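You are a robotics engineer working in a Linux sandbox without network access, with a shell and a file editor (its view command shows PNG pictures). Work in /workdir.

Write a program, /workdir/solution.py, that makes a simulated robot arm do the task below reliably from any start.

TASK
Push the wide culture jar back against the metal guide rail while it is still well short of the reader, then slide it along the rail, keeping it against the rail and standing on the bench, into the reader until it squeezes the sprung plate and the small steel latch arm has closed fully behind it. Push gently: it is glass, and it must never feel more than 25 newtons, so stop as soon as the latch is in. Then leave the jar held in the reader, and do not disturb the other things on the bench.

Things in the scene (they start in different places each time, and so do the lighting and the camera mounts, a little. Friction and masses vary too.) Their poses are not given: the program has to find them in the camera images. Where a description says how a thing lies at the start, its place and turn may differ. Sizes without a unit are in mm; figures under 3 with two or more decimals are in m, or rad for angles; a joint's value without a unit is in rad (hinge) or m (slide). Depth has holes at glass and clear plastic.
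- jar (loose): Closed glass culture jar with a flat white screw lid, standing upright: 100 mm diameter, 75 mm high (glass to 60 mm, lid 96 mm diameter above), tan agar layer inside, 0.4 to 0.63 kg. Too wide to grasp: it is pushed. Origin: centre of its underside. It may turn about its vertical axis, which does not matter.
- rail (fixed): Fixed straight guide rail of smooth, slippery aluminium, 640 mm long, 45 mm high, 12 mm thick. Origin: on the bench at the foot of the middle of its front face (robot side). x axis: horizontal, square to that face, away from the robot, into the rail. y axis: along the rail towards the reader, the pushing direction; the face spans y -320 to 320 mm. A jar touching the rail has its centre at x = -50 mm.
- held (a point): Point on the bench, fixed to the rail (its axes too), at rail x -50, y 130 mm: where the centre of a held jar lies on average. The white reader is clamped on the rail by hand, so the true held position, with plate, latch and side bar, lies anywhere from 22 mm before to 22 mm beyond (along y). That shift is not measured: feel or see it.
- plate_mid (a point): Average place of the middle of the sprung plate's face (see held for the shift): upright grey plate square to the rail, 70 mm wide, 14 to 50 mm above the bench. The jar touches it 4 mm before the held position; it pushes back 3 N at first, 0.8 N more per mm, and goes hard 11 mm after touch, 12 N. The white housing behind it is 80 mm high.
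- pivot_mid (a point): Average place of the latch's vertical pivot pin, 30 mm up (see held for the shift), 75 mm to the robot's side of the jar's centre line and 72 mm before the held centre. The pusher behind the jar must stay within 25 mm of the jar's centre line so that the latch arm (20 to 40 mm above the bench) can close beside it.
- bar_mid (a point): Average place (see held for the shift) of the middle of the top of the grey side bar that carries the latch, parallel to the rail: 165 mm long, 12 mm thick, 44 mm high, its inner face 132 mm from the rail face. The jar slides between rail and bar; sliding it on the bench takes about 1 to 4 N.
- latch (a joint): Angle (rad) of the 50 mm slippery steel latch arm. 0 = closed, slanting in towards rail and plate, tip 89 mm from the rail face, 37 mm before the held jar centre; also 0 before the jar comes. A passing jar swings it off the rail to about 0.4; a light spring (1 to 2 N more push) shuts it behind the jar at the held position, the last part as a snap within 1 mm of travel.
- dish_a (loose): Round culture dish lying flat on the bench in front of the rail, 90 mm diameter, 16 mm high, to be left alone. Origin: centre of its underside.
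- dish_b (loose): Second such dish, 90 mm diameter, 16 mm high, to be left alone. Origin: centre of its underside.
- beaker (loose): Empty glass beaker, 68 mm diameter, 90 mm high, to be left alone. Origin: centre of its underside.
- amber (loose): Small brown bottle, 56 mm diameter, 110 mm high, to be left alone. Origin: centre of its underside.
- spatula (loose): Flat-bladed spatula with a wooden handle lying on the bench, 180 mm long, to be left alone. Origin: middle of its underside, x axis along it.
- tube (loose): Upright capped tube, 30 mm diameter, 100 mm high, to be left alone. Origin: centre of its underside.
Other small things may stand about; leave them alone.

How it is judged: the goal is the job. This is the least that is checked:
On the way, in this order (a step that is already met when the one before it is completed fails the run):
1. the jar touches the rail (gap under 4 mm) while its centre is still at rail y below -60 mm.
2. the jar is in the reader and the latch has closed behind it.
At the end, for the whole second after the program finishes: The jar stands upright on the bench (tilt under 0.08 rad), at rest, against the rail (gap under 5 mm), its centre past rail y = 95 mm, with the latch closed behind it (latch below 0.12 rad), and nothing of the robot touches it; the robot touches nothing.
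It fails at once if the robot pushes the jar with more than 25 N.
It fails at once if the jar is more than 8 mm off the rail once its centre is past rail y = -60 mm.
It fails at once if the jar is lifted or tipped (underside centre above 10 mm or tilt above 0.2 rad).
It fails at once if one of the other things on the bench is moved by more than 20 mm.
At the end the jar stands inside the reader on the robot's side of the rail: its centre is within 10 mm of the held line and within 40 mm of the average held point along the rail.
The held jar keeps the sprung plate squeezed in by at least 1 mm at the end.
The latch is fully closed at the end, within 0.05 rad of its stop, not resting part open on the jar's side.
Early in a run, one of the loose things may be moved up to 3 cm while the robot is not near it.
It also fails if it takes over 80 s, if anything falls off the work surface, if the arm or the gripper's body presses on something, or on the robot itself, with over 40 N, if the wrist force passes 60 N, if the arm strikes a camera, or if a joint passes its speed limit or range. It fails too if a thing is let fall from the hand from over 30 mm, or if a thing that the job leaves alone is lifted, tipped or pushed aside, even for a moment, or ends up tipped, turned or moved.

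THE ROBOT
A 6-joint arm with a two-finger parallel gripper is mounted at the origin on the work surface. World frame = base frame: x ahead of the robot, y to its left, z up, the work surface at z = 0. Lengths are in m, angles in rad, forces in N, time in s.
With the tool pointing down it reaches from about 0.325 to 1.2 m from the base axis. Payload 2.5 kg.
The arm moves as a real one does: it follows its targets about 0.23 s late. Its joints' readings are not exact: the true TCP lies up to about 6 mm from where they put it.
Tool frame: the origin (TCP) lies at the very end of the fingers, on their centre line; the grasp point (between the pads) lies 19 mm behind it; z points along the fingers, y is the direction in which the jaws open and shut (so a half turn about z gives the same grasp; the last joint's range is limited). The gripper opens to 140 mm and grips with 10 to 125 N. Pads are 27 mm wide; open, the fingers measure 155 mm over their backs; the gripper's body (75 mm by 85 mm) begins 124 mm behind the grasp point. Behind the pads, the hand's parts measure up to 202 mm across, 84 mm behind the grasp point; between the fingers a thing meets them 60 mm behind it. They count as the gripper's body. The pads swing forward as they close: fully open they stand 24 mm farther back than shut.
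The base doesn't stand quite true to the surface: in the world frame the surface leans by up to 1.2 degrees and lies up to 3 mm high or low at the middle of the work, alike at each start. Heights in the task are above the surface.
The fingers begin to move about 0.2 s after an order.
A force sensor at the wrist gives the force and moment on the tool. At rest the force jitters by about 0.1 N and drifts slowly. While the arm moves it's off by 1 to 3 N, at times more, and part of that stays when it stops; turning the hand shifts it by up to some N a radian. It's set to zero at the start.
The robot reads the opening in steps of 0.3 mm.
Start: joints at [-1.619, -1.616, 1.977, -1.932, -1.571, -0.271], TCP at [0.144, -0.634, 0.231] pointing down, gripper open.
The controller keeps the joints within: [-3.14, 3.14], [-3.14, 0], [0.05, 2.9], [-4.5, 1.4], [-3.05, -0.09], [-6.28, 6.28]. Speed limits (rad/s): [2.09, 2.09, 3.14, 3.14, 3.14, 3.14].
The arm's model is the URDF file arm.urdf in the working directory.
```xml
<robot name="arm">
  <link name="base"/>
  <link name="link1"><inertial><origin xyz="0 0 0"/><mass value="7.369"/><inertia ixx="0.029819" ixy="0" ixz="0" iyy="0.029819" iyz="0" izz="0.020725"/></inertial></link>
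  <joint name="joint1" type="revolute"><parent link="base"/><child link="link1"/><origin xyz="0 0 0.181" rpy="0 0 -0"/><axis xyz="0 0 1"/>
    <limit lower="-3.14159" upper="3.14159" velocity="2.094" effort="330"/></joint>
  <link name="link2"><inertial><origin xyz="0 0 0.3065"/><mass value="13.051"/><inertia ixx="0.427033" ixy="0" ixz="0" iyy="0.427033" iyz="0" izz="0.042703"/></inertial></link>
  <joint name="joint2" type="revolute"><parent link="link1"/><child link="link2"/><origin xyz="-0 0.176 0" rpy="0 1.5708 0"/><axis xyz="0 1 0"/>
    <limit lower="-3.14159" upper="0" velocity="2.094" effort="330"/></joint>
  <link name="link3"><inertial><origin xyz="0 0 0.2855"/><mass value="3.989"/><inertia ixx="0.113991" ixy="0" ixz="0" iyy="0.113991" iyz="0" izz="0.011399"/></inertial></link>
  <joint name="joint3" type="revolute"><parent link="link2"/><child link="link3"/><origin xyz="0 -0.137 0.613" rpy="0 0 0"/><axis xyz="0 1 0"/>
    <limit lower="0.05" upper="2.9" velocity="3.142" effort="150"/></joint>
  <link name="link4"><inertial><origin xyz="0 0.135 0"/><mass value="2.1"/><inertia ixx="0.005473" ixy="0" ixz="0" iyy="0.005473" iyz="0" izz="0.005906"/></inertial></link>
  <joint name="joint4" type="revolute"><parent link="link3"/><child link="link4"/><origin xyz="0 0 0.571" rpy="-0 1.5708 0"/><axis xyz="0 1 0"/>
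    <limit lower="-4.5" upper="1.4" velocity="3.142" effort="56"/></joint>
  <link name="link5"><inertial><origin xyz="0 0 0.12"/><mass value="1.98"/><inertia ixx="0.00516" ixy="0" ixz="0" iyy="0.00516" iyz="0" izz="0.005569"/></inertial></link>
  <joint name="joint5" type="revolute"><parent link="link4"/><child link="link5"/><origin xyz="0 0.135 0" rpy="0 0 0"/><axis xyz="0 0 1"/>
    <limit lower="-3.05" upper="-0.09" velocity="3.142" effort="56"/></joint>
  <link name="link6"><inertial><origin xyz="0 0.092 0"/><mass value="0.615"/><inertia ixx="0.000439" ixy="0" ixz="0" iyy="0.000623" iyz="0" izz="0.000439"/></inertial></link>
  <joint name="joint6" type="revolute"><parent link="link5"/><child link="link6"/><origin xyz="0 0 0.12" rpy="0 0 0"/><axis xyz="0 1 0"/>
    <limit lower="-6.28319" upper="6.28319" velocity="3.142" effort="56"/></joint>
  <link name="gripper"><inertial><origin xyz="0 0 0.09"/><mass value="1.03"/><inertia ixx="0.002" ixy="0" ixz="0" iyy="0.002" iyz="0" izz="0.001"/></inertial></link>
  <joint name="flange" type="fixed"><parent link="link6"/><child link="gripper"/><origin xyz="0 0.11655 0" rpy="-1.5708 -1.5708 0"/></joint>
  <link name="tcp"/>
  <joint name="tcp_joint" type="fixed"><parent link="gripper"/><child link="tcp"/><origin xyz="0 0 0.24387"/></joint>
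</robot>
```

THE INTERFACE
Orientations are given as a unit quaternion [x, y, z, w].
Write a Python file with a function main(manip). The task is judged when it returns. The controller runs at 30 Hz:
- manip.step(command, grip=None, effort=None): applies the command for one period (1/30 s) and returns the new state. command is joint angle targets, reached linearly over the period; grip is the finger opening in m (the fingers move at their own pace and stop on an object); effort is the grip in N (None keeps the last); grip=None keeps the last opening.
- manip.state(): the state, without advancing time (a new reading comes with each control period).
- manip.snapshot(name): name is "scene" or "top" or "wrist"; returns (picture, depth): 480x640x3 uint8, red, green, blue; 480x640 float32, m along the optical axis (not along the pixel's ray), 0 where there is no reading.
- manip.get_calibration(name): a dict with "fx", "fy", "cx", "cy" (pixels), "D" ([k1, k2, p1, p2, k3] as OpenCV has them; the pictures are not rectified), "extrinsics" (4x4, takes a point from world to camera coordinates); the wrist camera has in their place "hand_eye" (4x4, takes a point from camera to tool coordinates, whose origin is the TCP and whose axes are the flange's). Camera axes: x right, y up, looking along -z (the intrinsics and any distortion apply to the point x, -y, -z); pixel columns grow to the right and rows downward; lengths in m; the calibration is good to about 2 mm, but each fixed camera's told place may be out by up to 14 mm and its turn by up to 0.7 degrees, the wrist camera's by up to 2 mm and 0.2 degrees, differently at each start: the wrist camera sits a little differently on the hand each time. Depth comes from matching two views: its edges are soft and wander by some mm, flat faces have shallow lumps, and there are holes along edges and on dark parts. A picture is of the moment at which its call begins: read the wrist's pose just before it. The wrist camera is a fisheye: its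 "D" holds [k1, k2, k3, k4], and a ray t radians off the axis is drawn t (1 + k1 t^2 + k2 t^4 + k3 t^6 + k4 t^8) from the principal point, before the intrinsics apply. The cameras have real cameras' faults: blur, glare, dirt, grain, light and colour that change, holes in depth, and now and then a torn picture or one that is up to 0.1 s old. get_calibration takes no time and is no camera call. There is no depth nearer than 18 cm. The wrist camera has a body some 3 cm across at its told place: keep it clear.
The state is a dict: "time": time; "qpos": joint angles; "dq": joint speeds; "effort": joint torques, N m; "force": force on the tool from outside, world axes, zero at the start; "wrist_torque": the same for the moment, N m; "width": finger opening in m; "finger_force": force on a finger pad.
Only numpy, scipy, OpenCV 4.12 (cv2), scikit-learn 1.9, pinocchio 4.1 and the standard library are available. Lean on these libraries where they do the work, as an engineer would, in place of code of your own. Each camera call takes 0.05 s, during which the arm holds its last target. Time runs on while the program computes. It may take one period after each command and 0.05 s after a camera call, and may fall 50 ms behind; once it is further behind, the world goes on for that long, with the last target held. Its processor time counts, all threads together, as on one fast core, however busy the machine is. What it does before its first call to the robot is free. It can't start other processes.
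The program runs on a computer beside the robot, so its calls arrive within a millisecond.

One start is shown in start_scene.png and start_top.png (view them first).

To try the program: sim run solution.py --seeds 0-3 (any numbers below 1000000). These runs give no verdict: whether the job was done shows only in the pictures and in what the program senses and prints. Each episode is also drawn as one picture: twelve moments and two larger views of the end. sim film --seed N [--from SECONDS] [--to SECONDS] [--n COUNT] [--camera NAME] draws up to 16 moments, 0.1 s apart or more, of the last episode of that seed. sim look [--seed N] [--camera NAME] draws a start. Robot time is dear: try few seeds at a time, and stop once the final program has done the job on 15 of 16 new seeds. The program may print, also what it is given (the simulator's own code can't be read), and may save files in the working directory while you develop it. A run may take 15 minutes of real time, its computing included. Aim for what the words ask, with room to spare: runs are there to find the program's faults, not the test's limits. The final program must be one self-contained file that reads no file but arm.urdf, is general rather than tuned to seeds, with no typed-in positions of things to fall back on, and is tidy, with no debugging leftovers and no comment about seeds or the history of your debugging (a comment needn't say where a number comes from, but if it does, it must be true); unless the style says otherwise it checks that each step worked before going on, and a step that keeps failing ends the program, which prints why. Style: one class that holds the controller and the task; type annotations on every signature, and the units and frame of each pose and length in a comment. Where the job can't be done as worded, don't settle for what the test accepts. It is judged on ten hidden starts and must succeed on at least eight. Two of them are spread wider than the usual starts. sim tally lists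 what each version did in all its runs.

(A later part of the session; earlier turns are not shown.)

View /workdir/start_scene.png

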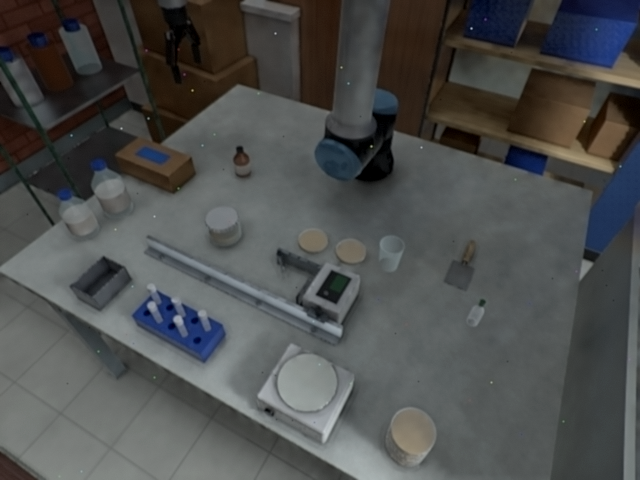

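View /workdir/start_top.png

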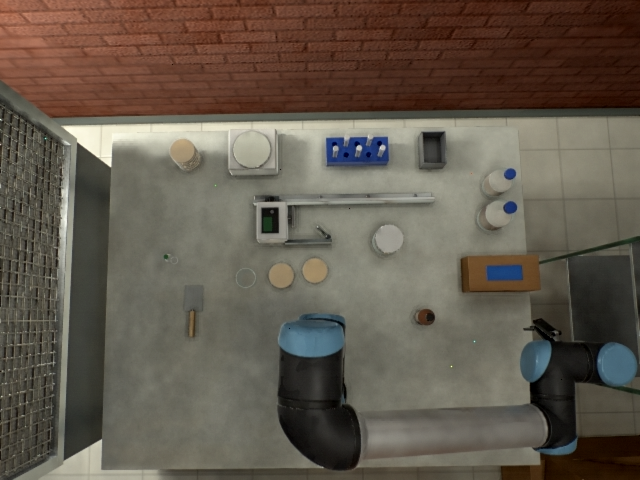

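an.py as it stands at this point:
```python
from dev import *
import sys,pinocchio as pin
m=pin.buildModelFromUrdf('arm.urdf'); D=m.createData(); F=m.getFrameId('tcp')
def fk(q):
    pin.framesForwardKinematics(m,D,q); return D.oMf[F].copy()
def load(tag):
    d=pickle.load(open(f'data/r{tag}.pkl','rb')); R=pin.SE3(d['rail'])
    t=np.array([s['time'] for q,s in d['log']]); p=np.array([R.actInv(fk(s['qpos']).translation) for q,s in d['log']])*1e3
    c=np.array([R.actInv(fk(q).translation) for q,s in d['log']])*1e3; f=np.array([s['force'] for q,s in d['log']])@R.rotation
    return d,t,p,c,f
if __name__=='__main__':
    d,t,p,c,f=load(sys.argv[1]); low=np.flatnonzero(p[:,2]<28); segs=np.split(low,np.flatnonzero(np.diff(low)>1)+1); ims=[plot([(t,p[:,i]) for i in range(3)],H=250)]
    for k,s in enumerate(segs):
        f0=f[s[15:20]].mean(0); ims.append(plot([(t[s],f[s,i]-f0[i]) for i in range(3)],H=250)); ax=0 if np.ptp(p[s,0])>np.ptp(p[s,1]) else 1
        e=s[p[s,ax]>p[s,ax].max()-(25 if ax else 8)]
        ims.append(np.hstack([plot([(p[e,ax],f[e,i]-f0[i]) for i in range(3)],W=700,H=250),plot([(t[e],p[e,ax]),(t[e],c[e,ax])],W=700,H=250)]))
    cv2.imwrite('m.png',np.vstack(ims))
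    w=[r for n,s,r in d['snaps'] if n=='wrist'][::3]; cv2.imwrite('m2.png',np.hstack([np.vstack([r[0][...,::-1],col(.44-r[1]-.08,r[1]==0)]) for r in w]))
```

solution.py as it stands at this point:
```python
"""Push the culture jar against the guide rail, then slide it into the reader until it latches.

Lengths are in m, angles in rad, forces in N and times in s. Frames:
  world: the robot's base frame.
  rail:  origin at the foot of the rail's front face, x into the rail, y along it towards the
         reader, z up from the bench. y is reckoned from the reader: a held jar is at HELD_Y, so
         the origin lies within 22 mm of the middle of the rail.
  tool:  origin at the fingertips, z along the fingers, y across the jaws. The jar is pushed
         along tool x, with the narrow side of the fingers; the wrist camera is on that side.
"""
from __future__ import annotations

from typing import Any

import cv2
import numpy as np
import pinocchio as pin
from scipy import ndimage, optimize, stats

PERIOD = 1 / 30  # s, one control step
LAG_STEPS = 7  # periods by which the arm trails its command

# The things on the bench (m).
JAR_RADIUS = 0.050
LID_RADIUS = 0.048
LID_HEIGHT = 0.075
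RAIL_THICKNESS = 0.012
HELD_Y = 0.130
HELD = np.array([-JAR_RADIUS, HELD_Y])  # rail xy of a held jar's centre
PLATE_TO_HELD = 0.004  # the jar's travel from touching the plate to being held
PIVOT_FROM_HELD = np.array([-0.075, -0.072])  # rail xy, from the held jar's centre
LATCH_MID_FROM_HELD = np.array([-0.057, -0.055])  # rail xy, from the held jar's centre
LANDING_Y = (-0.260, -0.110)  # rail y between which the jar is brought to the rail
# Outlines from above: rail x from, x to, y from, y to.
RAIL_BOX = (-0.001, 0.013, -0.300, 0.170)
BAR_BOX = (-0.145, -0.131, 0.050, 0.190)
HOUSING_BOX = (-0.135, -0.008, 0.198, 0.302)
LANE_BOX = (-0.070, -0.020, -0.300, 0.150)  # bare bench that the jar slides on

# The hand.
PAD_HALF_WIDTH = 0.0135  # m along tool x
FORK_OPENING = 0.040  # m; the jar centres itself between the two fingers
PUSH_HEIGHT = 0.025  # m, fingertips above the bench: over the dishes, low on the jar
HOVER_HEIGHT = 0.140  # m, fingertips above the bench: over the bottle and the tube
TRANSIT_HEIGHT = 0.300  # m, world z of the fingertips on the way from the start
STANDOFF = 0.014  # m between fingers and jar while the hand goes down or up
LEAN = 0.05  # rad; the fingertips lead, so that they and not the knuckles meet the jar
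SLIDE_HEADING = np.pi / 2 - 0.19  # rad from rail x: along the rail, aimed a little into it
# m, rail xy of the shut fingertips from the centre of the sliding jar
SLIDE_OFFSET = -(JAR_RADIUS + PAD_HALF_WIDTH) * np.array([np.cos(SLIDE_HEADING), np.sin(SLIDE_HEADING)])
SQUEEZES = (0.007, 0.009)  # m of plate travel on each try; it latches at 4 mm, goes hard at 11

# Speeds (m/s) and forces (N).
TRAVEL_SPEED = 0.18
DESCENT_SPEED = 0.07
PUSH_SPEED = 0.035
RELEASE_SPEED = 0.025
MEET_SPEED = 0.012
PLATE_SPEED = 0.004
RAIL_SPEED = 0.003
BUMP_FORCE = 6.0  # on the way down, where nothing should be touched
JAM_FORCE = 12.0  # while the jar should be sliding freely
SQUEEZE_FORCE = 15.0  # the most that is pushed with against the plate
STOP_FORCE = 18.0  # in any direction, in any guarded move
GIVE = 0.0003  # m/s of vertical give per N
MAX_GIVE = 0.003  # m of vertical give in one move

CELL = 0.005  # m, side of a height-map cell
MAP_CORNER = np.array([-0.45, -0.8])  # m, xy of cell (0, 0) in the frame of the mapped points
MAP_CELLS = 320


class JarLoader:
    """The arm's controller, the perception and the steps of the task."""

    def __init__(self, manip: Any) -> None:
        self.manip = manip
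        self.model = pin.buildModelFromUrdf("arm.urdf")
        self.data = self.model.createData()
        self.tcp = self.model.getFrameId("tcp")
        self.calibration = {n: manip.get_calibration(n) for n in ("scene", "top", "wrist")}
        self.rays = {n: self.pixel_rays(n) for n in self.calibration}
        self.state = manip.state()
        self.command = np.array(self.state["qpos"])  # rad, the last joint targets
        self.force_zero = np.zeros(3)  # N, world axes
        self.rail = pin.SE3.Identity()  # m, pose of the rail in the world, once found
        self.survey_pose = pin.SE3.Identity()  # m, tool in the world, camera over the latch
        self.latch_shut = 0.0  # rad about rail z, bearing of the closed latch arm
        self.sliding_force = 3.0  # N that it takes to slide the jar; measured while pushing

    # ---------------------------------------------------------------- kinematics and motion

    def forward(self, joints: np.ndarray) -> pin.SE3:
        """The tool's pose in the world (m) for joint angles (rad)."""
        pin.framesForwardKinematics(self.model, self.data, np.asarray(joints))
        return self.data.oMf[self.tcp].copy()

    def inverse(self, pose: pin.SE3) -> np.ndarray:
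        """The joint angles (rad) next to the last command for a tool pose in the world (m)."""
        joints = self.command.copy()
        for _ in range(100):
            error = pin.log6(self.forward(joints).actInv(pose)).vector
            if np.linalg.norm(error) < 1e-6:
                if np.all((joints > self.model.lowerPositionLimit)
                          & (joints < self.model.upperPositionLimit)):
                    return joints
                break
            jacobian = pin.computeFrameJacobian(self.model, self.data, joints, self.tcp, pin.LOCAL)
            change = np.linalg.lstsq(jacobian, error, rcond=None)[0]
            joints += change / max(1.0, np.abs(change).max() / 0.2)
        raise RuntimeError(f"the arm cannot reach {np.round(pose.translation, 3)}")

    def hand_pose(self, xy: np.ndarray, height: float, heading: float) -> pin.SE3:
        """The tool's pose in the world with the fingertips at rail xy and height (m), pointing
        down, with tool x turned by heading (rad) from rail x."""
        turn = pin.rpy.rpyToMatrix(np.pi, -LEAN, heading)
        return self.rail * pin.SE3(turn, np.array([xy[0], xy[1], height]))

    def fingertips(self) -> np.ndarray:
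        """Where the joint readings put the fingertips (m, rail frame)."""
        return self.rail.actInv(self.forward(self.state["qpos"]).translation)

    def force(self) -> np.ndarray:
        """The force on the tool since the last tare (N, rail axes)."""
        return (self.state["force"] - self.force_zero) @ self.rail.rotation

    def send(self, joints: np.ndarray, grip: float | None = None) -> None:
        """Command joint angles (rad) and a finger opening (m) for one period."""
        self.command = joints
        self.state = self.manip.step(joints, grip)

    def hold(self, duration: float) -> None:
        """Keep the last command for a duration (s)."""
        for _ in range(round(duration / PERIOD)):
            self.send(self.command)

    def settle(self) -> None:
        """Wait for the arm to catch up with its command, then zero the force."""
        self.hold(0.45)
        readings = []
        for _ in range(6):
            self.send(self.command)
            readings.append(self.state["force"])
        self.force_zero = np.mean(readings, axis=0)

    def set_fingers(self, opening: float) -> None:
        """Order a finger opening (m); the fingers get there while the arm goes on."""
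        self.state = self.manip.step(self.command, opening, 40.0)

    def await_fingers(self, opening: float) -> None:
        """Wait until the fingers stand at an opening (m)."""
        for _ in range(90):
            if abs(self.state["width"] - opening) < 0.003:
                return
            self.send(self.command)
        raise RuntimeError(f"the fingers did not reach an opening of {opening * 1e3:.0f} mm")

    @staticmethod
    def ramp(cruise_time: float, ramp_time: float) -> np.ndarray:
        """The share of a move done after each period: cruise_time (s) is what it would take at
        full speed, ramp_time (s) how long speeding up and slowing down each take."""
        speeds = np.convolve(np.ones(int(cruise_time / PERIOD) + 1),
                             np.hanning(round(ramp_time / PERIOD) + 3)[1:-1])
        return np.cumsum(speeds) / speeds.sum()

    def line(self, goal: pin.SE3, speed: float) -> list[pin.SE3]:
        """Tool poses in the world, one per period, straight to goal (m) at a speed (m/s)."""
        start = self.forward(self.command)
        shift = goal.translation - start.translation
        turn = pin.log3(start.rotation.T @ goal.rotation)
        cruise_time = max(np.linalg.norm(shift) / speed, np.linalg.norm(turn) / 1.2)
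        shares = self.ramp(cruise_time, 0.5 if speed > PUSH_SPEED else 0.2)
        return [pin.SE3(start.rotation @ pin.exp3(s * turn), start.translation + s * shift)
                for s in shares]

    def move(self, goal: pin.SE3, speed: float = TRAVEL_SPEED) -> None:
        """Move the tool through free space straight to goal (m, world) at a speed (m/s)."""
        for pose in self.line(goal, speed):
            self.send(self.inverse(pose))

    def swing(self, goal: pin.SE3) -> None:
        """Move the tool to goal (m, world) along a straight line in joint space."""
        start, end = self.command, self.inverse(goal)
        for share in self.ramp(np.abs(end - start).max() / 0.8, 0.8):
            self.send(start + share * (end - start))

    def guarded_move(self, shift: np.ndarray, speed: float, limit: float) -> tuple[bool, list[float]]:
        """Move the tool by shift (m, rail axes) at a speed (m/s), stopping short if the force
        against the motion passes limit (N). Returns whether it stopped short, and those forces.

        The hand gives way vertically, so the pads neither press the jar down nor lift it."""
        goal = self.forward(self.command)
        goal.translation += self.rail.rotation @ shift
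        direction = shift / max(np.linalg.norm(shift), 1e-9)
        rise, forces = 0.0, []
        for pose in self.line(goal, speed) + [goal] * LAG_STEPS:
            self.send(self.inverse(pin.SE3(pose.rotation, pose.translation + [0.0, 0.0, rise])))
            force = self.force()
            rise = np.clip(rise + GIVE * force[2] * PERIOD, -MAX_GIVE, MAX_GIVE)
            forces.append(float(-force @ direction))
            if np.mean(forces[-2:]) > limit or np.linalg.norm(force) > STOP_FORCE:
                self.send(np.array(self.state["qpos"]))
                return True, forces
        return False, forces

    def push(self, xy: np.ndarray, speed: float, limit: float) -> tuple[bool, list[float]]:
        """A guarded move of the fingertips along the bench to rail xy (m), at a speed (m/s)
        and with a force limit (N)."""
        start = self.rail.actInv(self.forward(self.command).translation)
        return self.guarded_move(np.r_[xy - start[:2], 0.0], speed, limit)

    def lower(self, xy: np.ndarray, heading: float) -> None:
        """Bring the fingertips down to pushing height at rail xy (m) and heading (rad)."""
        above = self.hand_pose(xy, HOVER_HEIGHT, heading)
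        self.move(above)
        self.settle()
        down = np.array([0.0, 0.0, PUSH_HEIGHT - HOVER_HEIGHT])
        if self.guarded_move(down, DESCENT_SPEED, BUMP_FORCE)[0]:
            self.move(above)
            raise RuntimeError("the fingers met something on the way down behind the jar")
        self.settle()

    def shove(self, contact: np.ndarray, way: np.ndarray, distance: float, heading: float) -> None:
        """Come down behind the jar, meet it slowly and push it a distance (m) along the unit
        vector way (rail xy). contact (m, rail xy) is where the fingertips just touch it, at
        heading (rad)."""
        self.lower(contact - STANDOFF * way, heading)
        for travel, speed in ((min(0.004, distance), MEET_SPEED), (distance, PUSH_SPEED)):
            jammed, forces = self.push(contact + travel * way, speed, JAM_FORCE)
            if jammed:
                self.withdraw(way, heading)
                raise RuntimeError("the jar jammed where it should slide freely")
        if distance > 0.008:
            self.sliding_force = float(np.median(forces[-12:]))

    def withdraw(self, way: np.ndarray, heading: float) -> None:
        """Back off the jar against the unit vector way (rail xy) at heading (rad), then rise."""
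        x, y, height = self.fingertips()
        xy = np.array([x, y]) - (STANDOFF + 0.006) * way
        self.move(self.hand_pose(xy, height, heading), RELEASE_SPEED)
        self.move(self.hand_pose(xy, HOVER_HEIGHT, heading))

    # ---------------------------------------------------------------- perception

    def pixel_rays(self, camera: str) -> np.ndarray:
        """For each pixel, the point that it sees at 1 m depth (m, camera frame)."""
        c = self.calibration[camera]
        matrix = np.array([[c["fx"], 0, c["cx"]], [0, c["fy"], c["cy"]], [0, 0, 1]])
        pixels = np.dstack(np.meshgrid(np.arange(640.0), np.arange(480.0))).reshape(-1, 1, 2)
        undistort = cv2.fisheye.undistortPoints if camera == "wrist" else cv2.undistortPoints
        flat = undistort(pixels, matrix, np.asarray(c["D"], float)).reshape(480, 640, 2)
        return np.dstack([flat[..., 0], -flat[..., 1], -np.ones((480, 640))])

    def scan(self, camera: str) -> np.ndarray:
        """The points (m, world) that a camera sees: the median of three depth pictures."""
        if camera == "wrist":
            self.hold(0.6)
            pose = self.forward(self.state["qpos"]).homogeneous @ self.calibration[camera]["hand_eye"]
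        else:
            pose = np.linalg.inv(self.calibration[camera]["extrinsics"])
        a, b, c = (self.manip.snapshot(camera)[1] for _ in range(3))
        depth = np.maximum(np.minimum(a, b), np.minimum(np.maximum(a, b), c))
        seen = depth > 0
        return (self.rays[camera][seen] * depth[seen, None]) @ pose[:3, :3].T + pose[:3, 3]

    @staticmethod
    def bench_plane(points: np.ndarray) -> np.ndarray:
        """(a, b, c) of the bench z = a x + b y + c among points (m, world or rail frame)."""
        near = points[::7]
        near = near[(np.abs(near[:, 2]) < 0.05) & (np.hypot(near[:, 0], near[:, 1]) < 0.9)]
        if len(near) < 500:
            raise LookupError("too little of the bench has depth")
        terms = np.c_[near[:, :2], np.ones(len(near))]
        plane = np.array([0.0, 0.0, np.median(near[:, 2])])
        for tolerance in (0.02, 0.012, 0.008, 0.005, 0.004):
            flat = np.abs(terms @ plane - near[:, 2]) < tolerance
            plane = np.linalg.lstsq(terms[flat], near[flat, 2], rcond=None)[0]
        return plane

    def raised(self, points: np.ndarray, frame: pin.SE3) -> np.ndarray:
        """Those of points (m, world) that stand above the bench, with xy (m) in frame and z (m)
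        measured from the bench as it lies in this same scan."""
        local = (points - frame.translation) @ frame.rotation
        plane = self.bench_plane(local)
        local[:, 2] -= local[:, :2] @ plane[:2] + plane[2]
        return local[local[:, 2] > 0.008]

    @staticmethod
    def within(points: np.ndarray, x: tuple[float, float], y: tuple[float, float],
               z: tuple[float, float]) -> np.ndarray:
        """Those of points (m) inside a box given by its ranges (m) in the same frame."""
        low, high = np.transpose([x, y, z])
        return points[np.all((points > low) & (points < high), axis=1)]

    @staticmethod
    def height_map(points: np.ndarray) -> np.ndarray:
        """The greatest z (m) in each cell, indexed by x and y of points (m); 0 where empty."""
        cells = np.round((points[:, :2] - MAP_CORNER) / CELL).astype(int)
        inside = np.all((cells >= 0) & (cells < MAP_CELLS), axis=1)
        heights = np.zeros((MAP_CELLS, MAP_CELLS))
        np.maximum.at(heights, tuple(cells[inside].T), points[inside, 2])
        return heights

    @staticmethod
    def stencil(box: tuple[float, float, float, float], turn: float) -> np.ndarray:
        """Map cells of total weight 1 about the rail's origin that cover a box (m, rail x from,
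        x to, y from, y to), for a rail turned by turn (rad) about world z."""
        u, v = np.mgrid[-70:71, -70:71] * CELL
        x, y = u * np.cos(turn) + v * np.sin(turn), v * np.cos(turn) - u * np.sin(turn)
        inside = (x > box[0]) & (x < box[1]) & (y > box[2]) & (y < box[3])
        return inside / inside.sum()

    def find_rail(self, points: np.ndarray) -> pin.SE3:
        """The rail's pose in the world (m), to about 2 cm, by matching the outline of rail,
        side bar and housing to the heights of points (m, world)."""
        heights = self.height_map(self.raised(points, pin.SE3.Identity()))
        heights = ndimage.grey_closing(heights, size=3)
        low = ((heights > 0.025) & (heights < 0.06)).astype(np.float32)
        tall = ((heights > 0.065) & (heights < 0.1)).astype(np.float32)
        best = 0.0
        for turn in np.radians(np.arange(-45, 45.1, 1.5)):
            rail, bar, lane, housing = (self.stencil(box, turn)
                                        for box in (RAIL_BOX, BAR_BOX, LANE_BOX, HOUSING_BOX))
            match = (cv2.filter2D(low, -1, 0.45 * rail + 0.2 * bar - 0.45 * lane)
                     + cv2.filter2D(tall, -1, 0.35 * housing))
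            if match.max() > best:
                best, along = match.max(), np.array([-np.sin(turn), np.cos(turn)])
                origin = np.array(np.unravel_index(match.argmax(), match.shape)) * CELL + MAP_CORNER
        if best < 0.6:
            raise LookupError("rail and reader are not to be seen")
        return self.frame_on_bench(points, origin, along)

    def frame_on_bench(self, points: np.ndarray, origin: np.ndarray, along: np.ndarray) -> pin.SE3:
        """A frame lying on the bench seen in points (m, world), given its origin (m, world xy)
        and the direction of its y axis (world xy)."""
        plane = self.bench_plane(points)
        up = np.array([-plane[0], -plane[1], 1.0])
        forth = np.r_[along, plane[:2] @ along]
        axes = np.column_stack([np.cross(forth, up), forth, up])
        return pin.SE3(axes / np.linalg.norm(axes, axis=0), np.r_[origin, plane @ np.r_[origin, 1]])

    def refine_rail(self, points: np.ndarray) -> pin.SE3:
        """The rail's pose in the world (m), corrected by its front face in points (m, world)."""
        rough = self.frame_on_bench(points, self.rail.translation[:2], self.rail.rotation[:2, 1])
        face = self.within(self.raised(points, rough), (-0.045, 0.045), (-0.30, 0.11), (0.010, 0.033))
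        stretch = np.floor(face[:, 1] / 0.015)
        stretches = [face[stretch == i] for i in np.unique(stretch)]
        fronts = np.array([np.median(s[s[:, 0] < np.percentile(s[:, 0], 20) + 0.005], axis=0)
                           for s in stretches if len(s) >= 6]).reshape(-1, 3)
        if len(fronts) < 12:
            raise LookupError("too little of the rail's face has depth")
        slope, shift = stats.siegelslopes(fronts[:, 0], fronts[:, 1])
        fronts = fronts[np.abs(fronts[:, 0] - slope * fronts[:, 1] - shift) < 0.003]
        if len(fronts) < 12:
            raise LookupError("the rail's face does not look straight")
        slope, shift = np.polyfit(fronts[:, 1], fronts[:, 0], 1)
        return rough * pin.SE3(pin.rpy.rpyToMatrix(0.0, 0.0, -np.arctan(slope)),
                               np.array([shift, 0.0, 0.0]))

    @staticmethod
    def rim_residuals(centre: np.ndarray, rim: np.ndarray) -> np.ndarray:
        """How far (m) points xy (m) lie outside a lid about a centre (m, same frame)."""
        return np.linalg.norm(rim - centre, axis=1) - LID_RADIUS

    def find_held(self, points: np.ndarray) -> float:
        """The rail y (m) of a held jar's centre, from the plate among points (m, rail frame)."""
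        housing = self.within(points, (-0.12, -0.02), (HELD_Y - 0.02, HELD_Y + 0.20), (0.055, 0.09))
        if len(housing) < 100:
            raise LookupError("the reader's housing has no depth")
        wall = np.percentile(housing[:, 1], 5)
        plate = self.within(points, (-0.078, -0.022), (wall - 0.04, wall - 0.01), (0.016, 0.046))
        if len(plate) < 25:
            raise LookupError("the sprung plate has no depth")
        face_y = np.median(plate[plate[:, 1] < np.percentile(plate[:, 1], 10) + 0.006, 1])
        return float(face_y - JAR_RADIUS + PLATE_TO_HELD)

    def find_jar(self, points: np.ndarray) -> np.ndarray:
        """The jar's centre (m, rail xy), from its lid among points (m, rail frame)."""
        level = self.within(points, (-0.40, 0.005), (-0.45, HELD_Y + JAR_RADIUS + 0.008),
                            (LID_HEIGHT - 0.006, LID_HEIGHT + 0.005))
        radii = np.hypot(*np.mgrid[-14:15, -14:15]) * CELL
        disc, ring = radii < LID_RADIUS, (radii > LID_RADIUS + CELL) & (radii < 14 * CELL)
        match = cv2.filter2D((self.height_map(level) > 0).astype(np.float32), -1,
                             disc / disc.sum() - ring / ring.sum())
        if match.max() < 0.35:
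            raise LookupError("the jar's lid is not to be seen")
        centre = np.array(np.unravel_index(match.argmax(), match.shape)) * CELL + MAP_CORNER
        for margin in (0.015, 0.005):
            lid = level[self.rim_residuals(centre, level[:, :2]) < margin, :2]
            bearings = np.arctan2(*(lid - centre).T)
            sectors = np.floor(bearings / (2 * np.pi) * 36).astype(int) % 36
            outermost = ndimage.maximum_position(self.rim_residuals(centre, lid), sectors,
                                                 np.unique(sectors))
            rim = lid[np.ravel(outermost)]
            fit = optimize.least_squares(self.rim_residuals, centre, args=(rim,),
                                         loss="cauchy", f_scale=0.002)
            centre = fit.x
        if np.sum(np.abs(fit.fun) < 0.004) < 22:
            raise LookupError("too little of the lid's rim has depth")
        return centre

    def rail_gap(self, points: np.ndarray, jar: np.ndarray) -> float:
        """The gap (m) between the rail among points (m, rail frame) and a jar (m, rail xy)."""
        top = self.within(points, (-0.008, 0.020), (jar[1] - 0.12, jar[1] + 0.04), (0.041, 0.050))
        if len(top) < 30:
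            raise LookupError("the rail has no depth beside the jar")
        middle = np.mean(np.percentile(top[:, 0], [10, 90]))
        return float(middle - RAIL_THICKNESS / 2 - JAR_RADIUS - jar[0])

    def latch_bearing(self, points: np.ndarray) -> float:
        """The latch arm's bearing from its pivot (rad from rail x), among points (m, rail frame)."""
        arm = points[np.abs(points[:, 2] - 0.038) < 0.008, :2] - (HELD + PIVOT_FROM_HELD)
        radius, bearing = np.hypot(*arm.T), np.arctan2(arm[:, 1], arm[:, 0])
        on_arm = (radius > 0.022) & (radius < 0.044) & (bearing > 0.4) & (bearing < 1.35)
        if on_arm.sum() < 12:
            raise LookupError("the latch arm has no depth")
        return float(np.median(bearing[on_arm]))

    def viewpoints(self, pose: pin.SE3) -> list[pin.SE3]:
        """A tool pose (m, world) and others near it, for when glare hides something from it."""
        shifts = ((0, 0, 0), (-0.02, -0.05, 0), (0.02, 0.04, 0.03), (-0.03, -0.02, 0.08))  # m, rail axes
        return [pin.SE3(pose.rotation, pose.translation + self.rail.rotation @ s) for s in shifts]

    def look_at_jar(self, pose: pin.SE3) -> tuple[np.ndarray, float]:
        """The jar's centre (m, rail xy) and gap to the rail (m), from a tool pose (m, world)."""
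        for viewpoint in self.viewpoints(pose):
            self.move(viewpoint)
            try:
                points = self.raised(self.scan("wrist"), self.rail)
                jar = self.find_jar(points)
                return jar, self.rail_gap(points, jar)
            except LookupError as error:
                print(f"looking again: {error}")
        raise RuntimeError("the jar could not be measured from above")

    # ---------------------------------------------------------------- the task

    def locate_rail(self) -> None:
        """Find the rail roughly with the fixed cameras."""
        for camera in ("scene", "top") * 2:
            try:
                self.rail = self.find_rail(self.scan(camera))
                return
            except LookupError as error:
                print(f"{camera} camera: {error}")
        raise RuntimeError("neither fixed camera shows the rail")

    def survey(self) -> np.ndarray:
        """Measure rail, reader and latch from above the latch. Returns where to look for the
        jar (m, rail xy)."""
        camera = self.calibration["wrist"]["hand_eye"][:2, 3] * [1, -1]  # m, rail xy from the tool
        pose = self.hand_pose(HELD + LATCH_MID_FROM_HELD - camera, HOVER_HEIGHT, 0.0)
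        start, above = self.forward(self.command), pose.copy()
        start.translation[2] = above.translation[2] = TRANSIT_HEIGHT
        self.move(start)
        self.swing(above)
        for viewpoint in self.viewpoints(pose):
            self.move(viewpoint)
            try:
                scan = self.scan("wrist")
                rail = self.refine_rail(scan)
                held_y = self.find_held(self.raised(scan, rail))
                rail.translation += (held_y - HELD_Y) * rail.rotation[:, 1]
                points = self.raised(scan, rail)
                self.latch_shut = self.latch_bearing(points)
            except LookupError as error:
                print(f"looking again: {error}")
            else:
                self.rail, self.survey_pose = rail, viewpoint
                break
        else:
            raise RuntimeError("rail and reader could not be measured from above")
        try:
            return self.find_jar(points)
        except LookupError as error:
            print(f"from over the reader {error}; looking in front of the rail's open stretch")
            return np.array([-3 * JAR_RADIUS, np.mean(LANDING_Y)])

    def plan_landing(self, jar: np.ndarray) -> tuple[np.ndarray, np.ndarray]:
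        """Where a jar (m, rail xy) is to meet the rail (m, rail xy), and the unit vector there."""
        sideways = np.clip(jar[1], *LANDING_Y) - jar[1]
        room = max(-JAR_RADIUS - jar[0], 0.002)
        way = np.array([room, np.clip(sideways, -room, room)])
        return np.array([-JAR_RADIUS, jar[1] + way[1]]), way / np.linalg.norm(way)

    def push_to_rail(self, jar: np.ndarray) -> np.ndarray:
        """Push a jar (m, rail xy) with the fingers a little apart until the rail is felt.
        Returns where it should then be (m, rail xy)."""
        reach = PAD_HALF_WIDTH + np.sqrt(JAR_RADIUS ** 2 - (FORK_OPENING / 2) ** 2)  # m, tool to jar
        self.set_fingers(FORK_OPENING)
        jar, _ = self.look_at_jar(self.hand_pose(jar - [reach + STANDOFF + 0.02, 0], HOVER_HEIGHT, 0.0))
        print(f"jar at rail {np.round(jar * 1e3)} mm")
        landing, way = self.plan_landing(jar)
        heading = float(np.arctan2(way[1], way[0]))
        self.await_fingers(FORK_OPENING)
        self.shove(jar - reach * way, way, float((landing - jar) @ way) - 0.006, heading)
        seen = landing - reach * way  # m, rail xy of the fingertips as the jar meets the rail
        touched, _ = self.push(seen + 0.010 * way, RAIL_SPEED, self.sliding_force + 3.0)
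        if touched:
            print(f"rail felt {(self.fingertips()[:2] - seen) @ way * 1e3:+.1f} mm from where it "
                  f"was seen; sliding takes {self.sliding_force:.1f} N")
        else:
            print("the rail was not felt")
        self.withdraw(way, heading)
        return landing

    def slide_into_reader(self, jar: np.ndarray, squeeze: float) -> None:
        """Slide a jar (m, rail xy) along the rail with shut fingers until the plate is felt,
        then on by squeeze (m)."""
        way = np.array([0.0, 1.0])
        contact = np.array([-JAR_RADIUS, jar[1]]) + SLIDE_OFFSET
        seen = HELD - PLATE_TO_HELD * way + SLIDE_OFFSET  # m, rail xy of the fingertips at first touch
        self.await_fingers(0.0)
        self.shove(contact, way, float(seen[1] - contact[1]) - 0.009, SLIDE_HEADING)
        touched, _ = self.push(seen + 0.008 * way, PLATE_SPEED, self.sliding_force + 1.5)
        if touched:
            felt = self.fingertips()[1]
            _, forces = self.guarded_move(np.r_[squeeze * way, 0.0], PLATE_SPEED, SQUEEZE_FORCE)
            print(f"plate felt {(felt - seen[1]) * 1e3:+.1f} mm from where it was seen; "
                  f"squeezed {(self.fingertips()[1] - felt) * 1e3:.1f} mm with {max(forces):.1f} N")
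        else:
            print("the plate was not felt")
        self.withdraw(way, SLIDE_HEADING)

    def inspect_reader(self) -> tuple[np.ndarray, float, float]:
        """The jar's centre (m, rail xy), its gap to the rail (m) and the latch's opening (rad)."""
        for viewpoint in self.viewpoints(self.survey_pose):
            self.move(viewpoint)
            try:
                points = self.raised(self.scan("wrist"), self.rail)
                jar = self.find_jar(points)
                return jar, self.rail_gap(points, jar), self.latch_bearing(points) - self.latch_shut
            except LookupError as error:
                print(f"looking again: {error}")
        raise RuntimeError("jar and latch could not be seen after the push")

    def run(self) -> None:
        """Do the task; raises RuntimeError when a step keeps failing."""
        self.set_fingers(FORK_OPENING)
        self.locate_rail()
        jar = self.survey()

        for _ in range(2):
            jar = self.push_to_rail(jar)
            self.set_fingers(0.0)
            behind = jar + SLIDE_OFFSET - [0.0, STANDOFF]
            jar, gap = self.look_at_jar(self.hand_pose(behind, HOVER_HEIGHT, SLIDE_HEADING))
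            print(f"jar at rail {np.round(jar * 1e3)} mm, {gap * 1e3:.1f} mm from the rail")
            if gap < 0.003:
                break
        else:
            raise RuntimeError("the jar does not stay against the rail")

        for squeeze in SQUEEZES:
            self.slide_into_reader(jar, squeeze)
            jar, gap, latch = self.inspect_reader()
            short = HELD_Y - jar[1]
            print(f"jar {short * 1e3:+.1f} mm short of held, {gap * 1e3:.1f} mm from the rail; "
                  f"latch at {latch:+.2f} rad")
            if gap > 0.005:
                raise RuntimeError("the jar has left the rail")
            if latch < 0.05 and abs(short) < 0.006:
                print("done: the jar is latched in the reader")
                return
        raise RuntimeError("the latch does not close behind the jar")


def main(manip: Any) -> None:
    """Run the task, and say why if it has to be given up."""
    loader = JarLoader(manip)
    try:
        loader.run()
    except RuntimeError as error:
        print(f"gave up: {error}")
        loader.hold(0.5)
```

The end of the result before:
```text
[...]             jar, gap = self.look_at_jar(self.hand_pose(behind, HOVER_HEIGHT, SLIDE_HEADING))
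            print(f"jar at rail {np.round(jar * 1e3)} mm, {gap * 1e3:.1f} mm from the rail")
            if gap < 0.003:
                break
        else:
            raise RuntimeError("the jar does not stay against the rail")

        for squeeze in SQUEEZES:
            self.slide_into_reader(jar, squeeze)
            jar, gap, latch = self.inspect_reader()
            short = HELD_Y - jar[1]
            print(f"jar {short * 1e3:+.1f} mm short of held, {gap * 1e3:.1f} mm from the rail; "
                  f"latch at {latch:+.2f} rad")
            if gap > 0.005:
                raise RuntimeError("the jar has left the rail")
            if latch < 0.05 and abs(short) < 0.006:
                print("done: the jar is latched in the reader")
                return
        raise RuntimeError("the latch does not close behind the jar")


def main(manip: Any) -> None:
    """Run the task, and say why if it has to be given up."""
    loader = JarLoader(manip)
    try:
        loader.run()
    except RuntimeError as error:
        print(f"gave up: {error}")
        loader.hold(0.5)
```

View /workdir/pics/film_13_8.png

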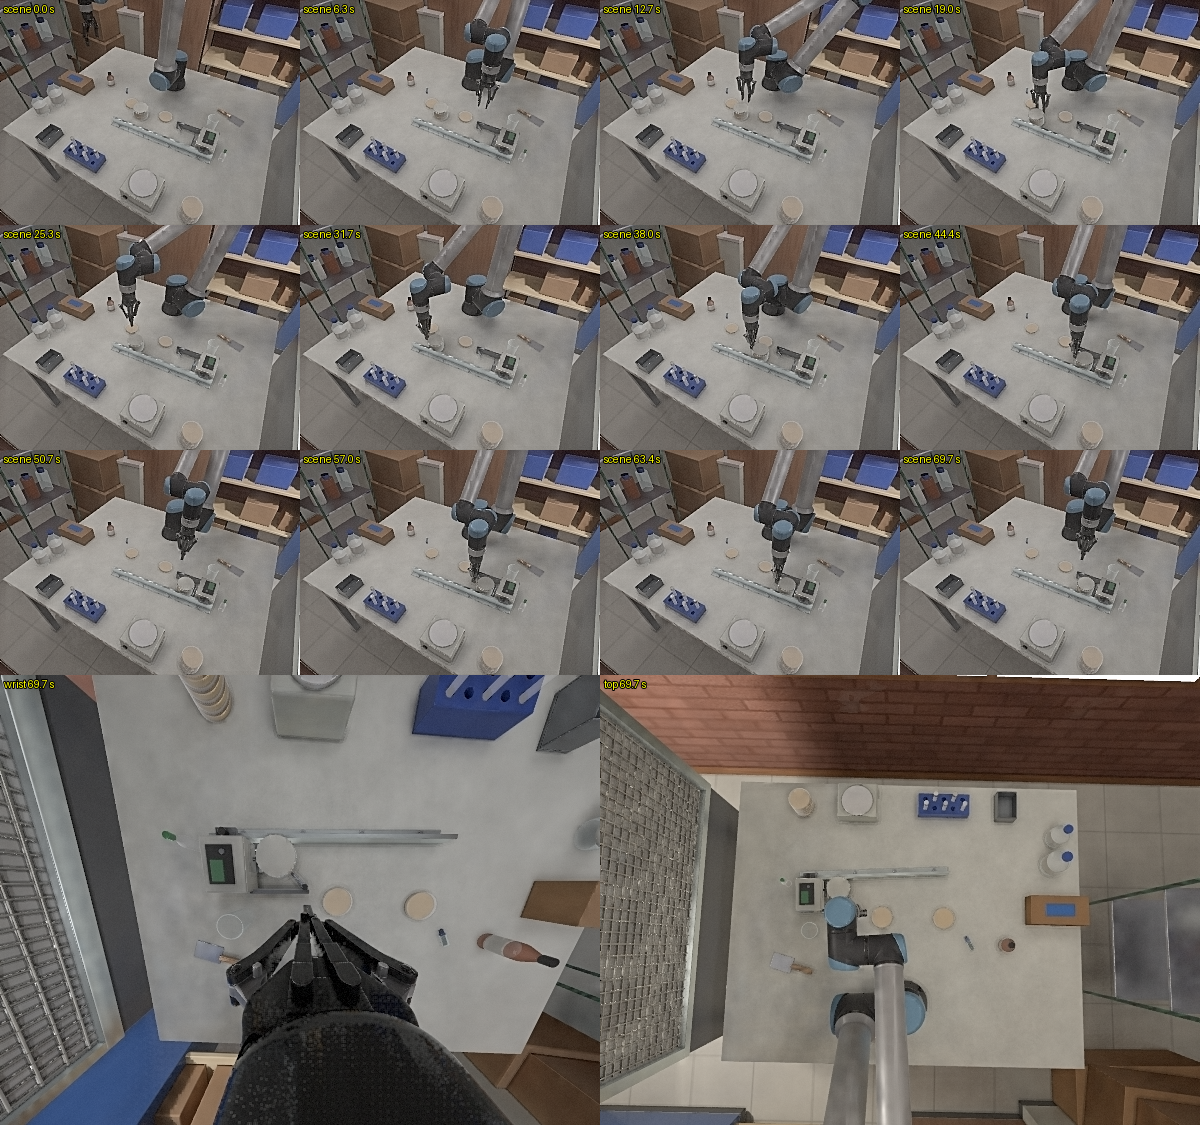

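```bash
cd /workdir; rm -f L.txt; for s in $(seq 8 37); do sim look --seed $s --camera top | awk '{print $2}' >> L.txt; done; python3 -c "
import cv2,numpy as np
im=[]
for i,f in enumerate(open('L.txt').read().split()):
    a=cv2.imread(f)[110:370,140:540].copy(); cv2.putText(a,str(i+8),(5,250),0,.7,(0,0,255),2); im.append(a)
cv2.imwrite('m.png',np.vstack([np.hstack(im[k:k+5]) for k in range(0,30,5)]))"
```

View /workdir/m.png

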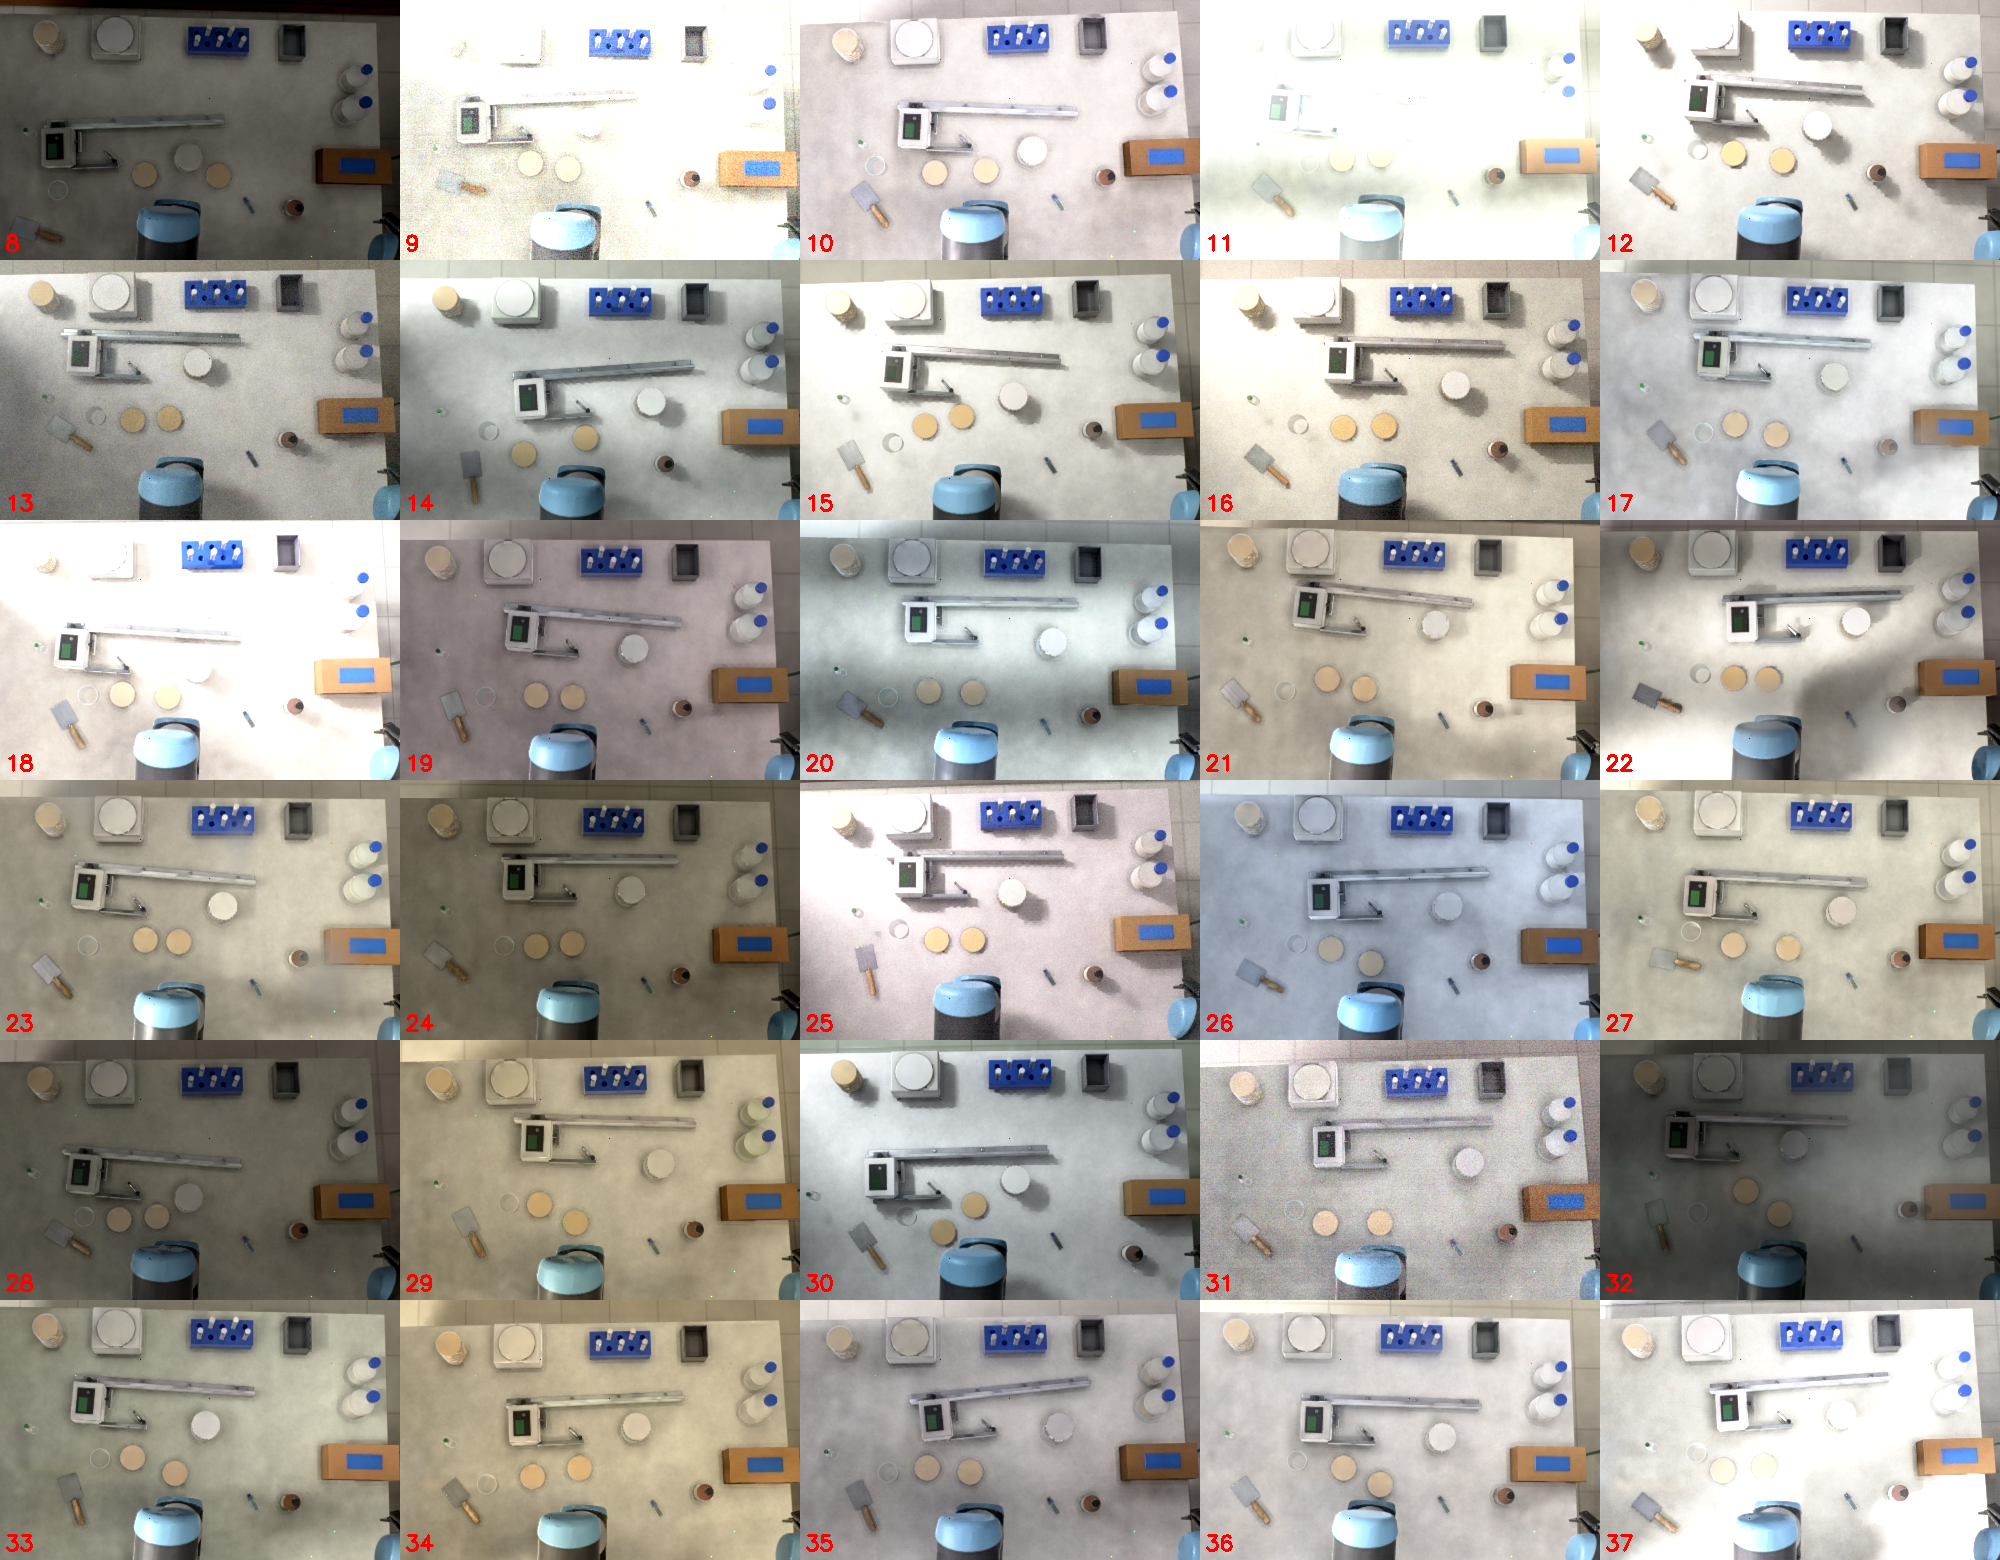

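```bash
cd /workdir; python3 - <<'E'
s=open('solution.py').read()
def rep(a,b):
    global s
    assert a in s,a
    s=s.replace(a,b)
rep('''    def send(self, joints: np.ndarray, grip: float | None = None) -> None:
        """Command joint angles (rad) and a finger opening (m) for one period."""''','''    def send(self, joints: np.ndarray) -> None:
        """Command joint angles (rad) for one period."""''')
rep("self.manip.step(joints, grip)","self.manip.step(joints)")
rep("HELD_Y = 0.130\n","HELD_Y = 0.130  # rail y of a held jar's centre\n")
rep("FORK_OPENING = 0.040","GRIP_FORCE = 40.0  # N with which the fingers are shut\nFORK_OPENING = 0.040")
rep("opening, 40.0)","opening, GRIP_FORCE)")
rep("  # m of plate travel on each try; it latches at 4 mm, goes hard at 11","  # m pushed on once the plate is felt, per try; the latch shuts at 4 mm")
open('solution.py','w').write(s)
from an import *
d,t,p,c,f=load('1379'); Q=np.array([s['qpos'] for q,s in d['log']]); print(Q.min(0).round(2),Q.max(0).round(2), min(np.hypot(*fk(q).translation[:2]) for q in Q))
E
sim run solution.py --seeds 9-14
```

```text
[-1.62 -2.33  1.89 -2.35 -1.57 -2.09] [ 0.08 -1.62  2.7  -1.7  -1.51  0.03] 0.32815485152010293
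seed 9: ran (49.73 s, 0.65 s of it while the program computed)
  peaks (forces smoothed over 0.04 s; joint_speed as a share of its limit): {'wrist_N': 9.34, 'joint_speed': 0.39}
  printed:
    jar at rail [ -90. -154.] mm
    rail felt +1.2 mm from where it was seen; sliding takes 0.9 N
    jar at rail [ -49. -154.] mm, -0.4 mm from the rail
    plate felt +1.5 mm from where it was seen; squeezed 6.1 mm with 9.4 N
    jar +0.0 mm short of held, -0.3 mm from the rail; latch at +0.00 rad
    done: the jar is latched in the reader
seed 10: ran (50.87 s, 0.62 s of it while the program computed)
  peaks (forces smoothed over 0.04 s; joint_speed as a share of its limit): {'wrist_N': 9.33, 'joint_speed': 0.38}
  printed:
    jar at rail [-137. -162.] mm
    rail felt +2.6 mm from where it was seen; sliding takes 1.1 N
    jar at rail [ -51. -163.] mm, -0.5 mm from the rail
    plate felt -0.7 mm from where it was seen; squeezed 6.2 mm with 9.6 N
    jar +0.4 mm short of held, -0.8 mm from the rail; latch at -0.00 rad
    done: the jar is latched in the reader
seed 11: ran (52.28 s, 0.66 s of it while the program computed)
  peaks (forces smoothed over 0.04 s; joint_speed as a share of its limit): {'wrist_N': 9.42, 'joint_speed': 0.39}
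  printed:
    jar at rail [ -89. -208.] mm
    rail felt +3.3 mm from where it was seen; sliding takes 1.3 N
    jar at rail [ -48. -211.] mm, -0.3 mm from the rail
    plate felt +1.8 mm from where it was seen; squeezed 6.1 mm with 9.6 N
    jar +0.5 mm short of held, -0.7 mm from the rail; latch at -0.02 rad
    done: the jar is latched in the reader
seed 12: ran (50.92 s, 0.73 s of it while the program computed)
  peaks (forces smoothed over 0.04 s; joint_speed as a share of its limit): {'wrist_N': 8.93, 'joint_speed': 0.39}
  printed:
    jar at rail [-130. -156.] mm
    rail felt +2.0 mm from where it was seen; sliding takes 0.8 N
    jar at rail [ -50. -157.] mm, -0.7 mm from the rail
    plate felt +0.7 mm from where it was seen; squeezed 6.1 mm with 9.1 N
    jar +0.0 mm short of held, -0.8 mm from the rail; latch at +0.00 rad
    done: the jar is latched in the reader
seed 13: ran (49.87 s, 0.62 s of it while the program computed)
  peaks (forces smoothed over 0.04 s; joint_speed as a share of its limit): {'wrist_N': 9.4, 'joint_speed': 0.4}
  printed:
    jar at rail [ -87. -150.] mm
    rail felt +2.0 mm from where it was seen; sliding takes 0.9 N
    jar at rail [ -49. -151.] mm, -0.1 mm from the rail
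    plate felt +2.2 mm from where it was seen; squeezed 6.1 mm with 9.4 N
    jar +0.3 mm short of held, -1.2 mm from the rail; latch at +0.01 rad
    done: the jar is latched in the reader
seed 14: ran (50.75 s, 0.67 s of it while the program computed)
  peaks (forces smoothed over 0.04 s; joint_speed as a share of its limit): {'wrist_N': 10.37, 'joint_speed': 0.38}
  printed:
    jar at rail [-111. -160.] mm
    rail felt +3.4 mm from where it was seen; sliding takes 1.6 N
    jar at rail [ -48. -161.] mm, -0.2 mm from the rail
    plate felt +1.5 mm from where it was seen; squeezed 6.0 mm with 10.1 N
    jar +0.2 mm short of held, -0.8 mm from the rail; latch at +0.00 rad
    done: the jar is latched in the reader
seed 9 drawn, picture: /workdir/pics/film_20_9.png
seed 10 drawn, picture: /workdir/pics/film_20_10.png
seed 11 drawn, picture: /workdir/pics/film_20_11.png
seed 12 drawn, picture: /workdir/pics/film_20_12.png
seed 13 drawn, picture: /workdir/pics/film_20_13.png
seed 14 drawn, picture: /workdir/pics/film_20_14.png
6 run
```

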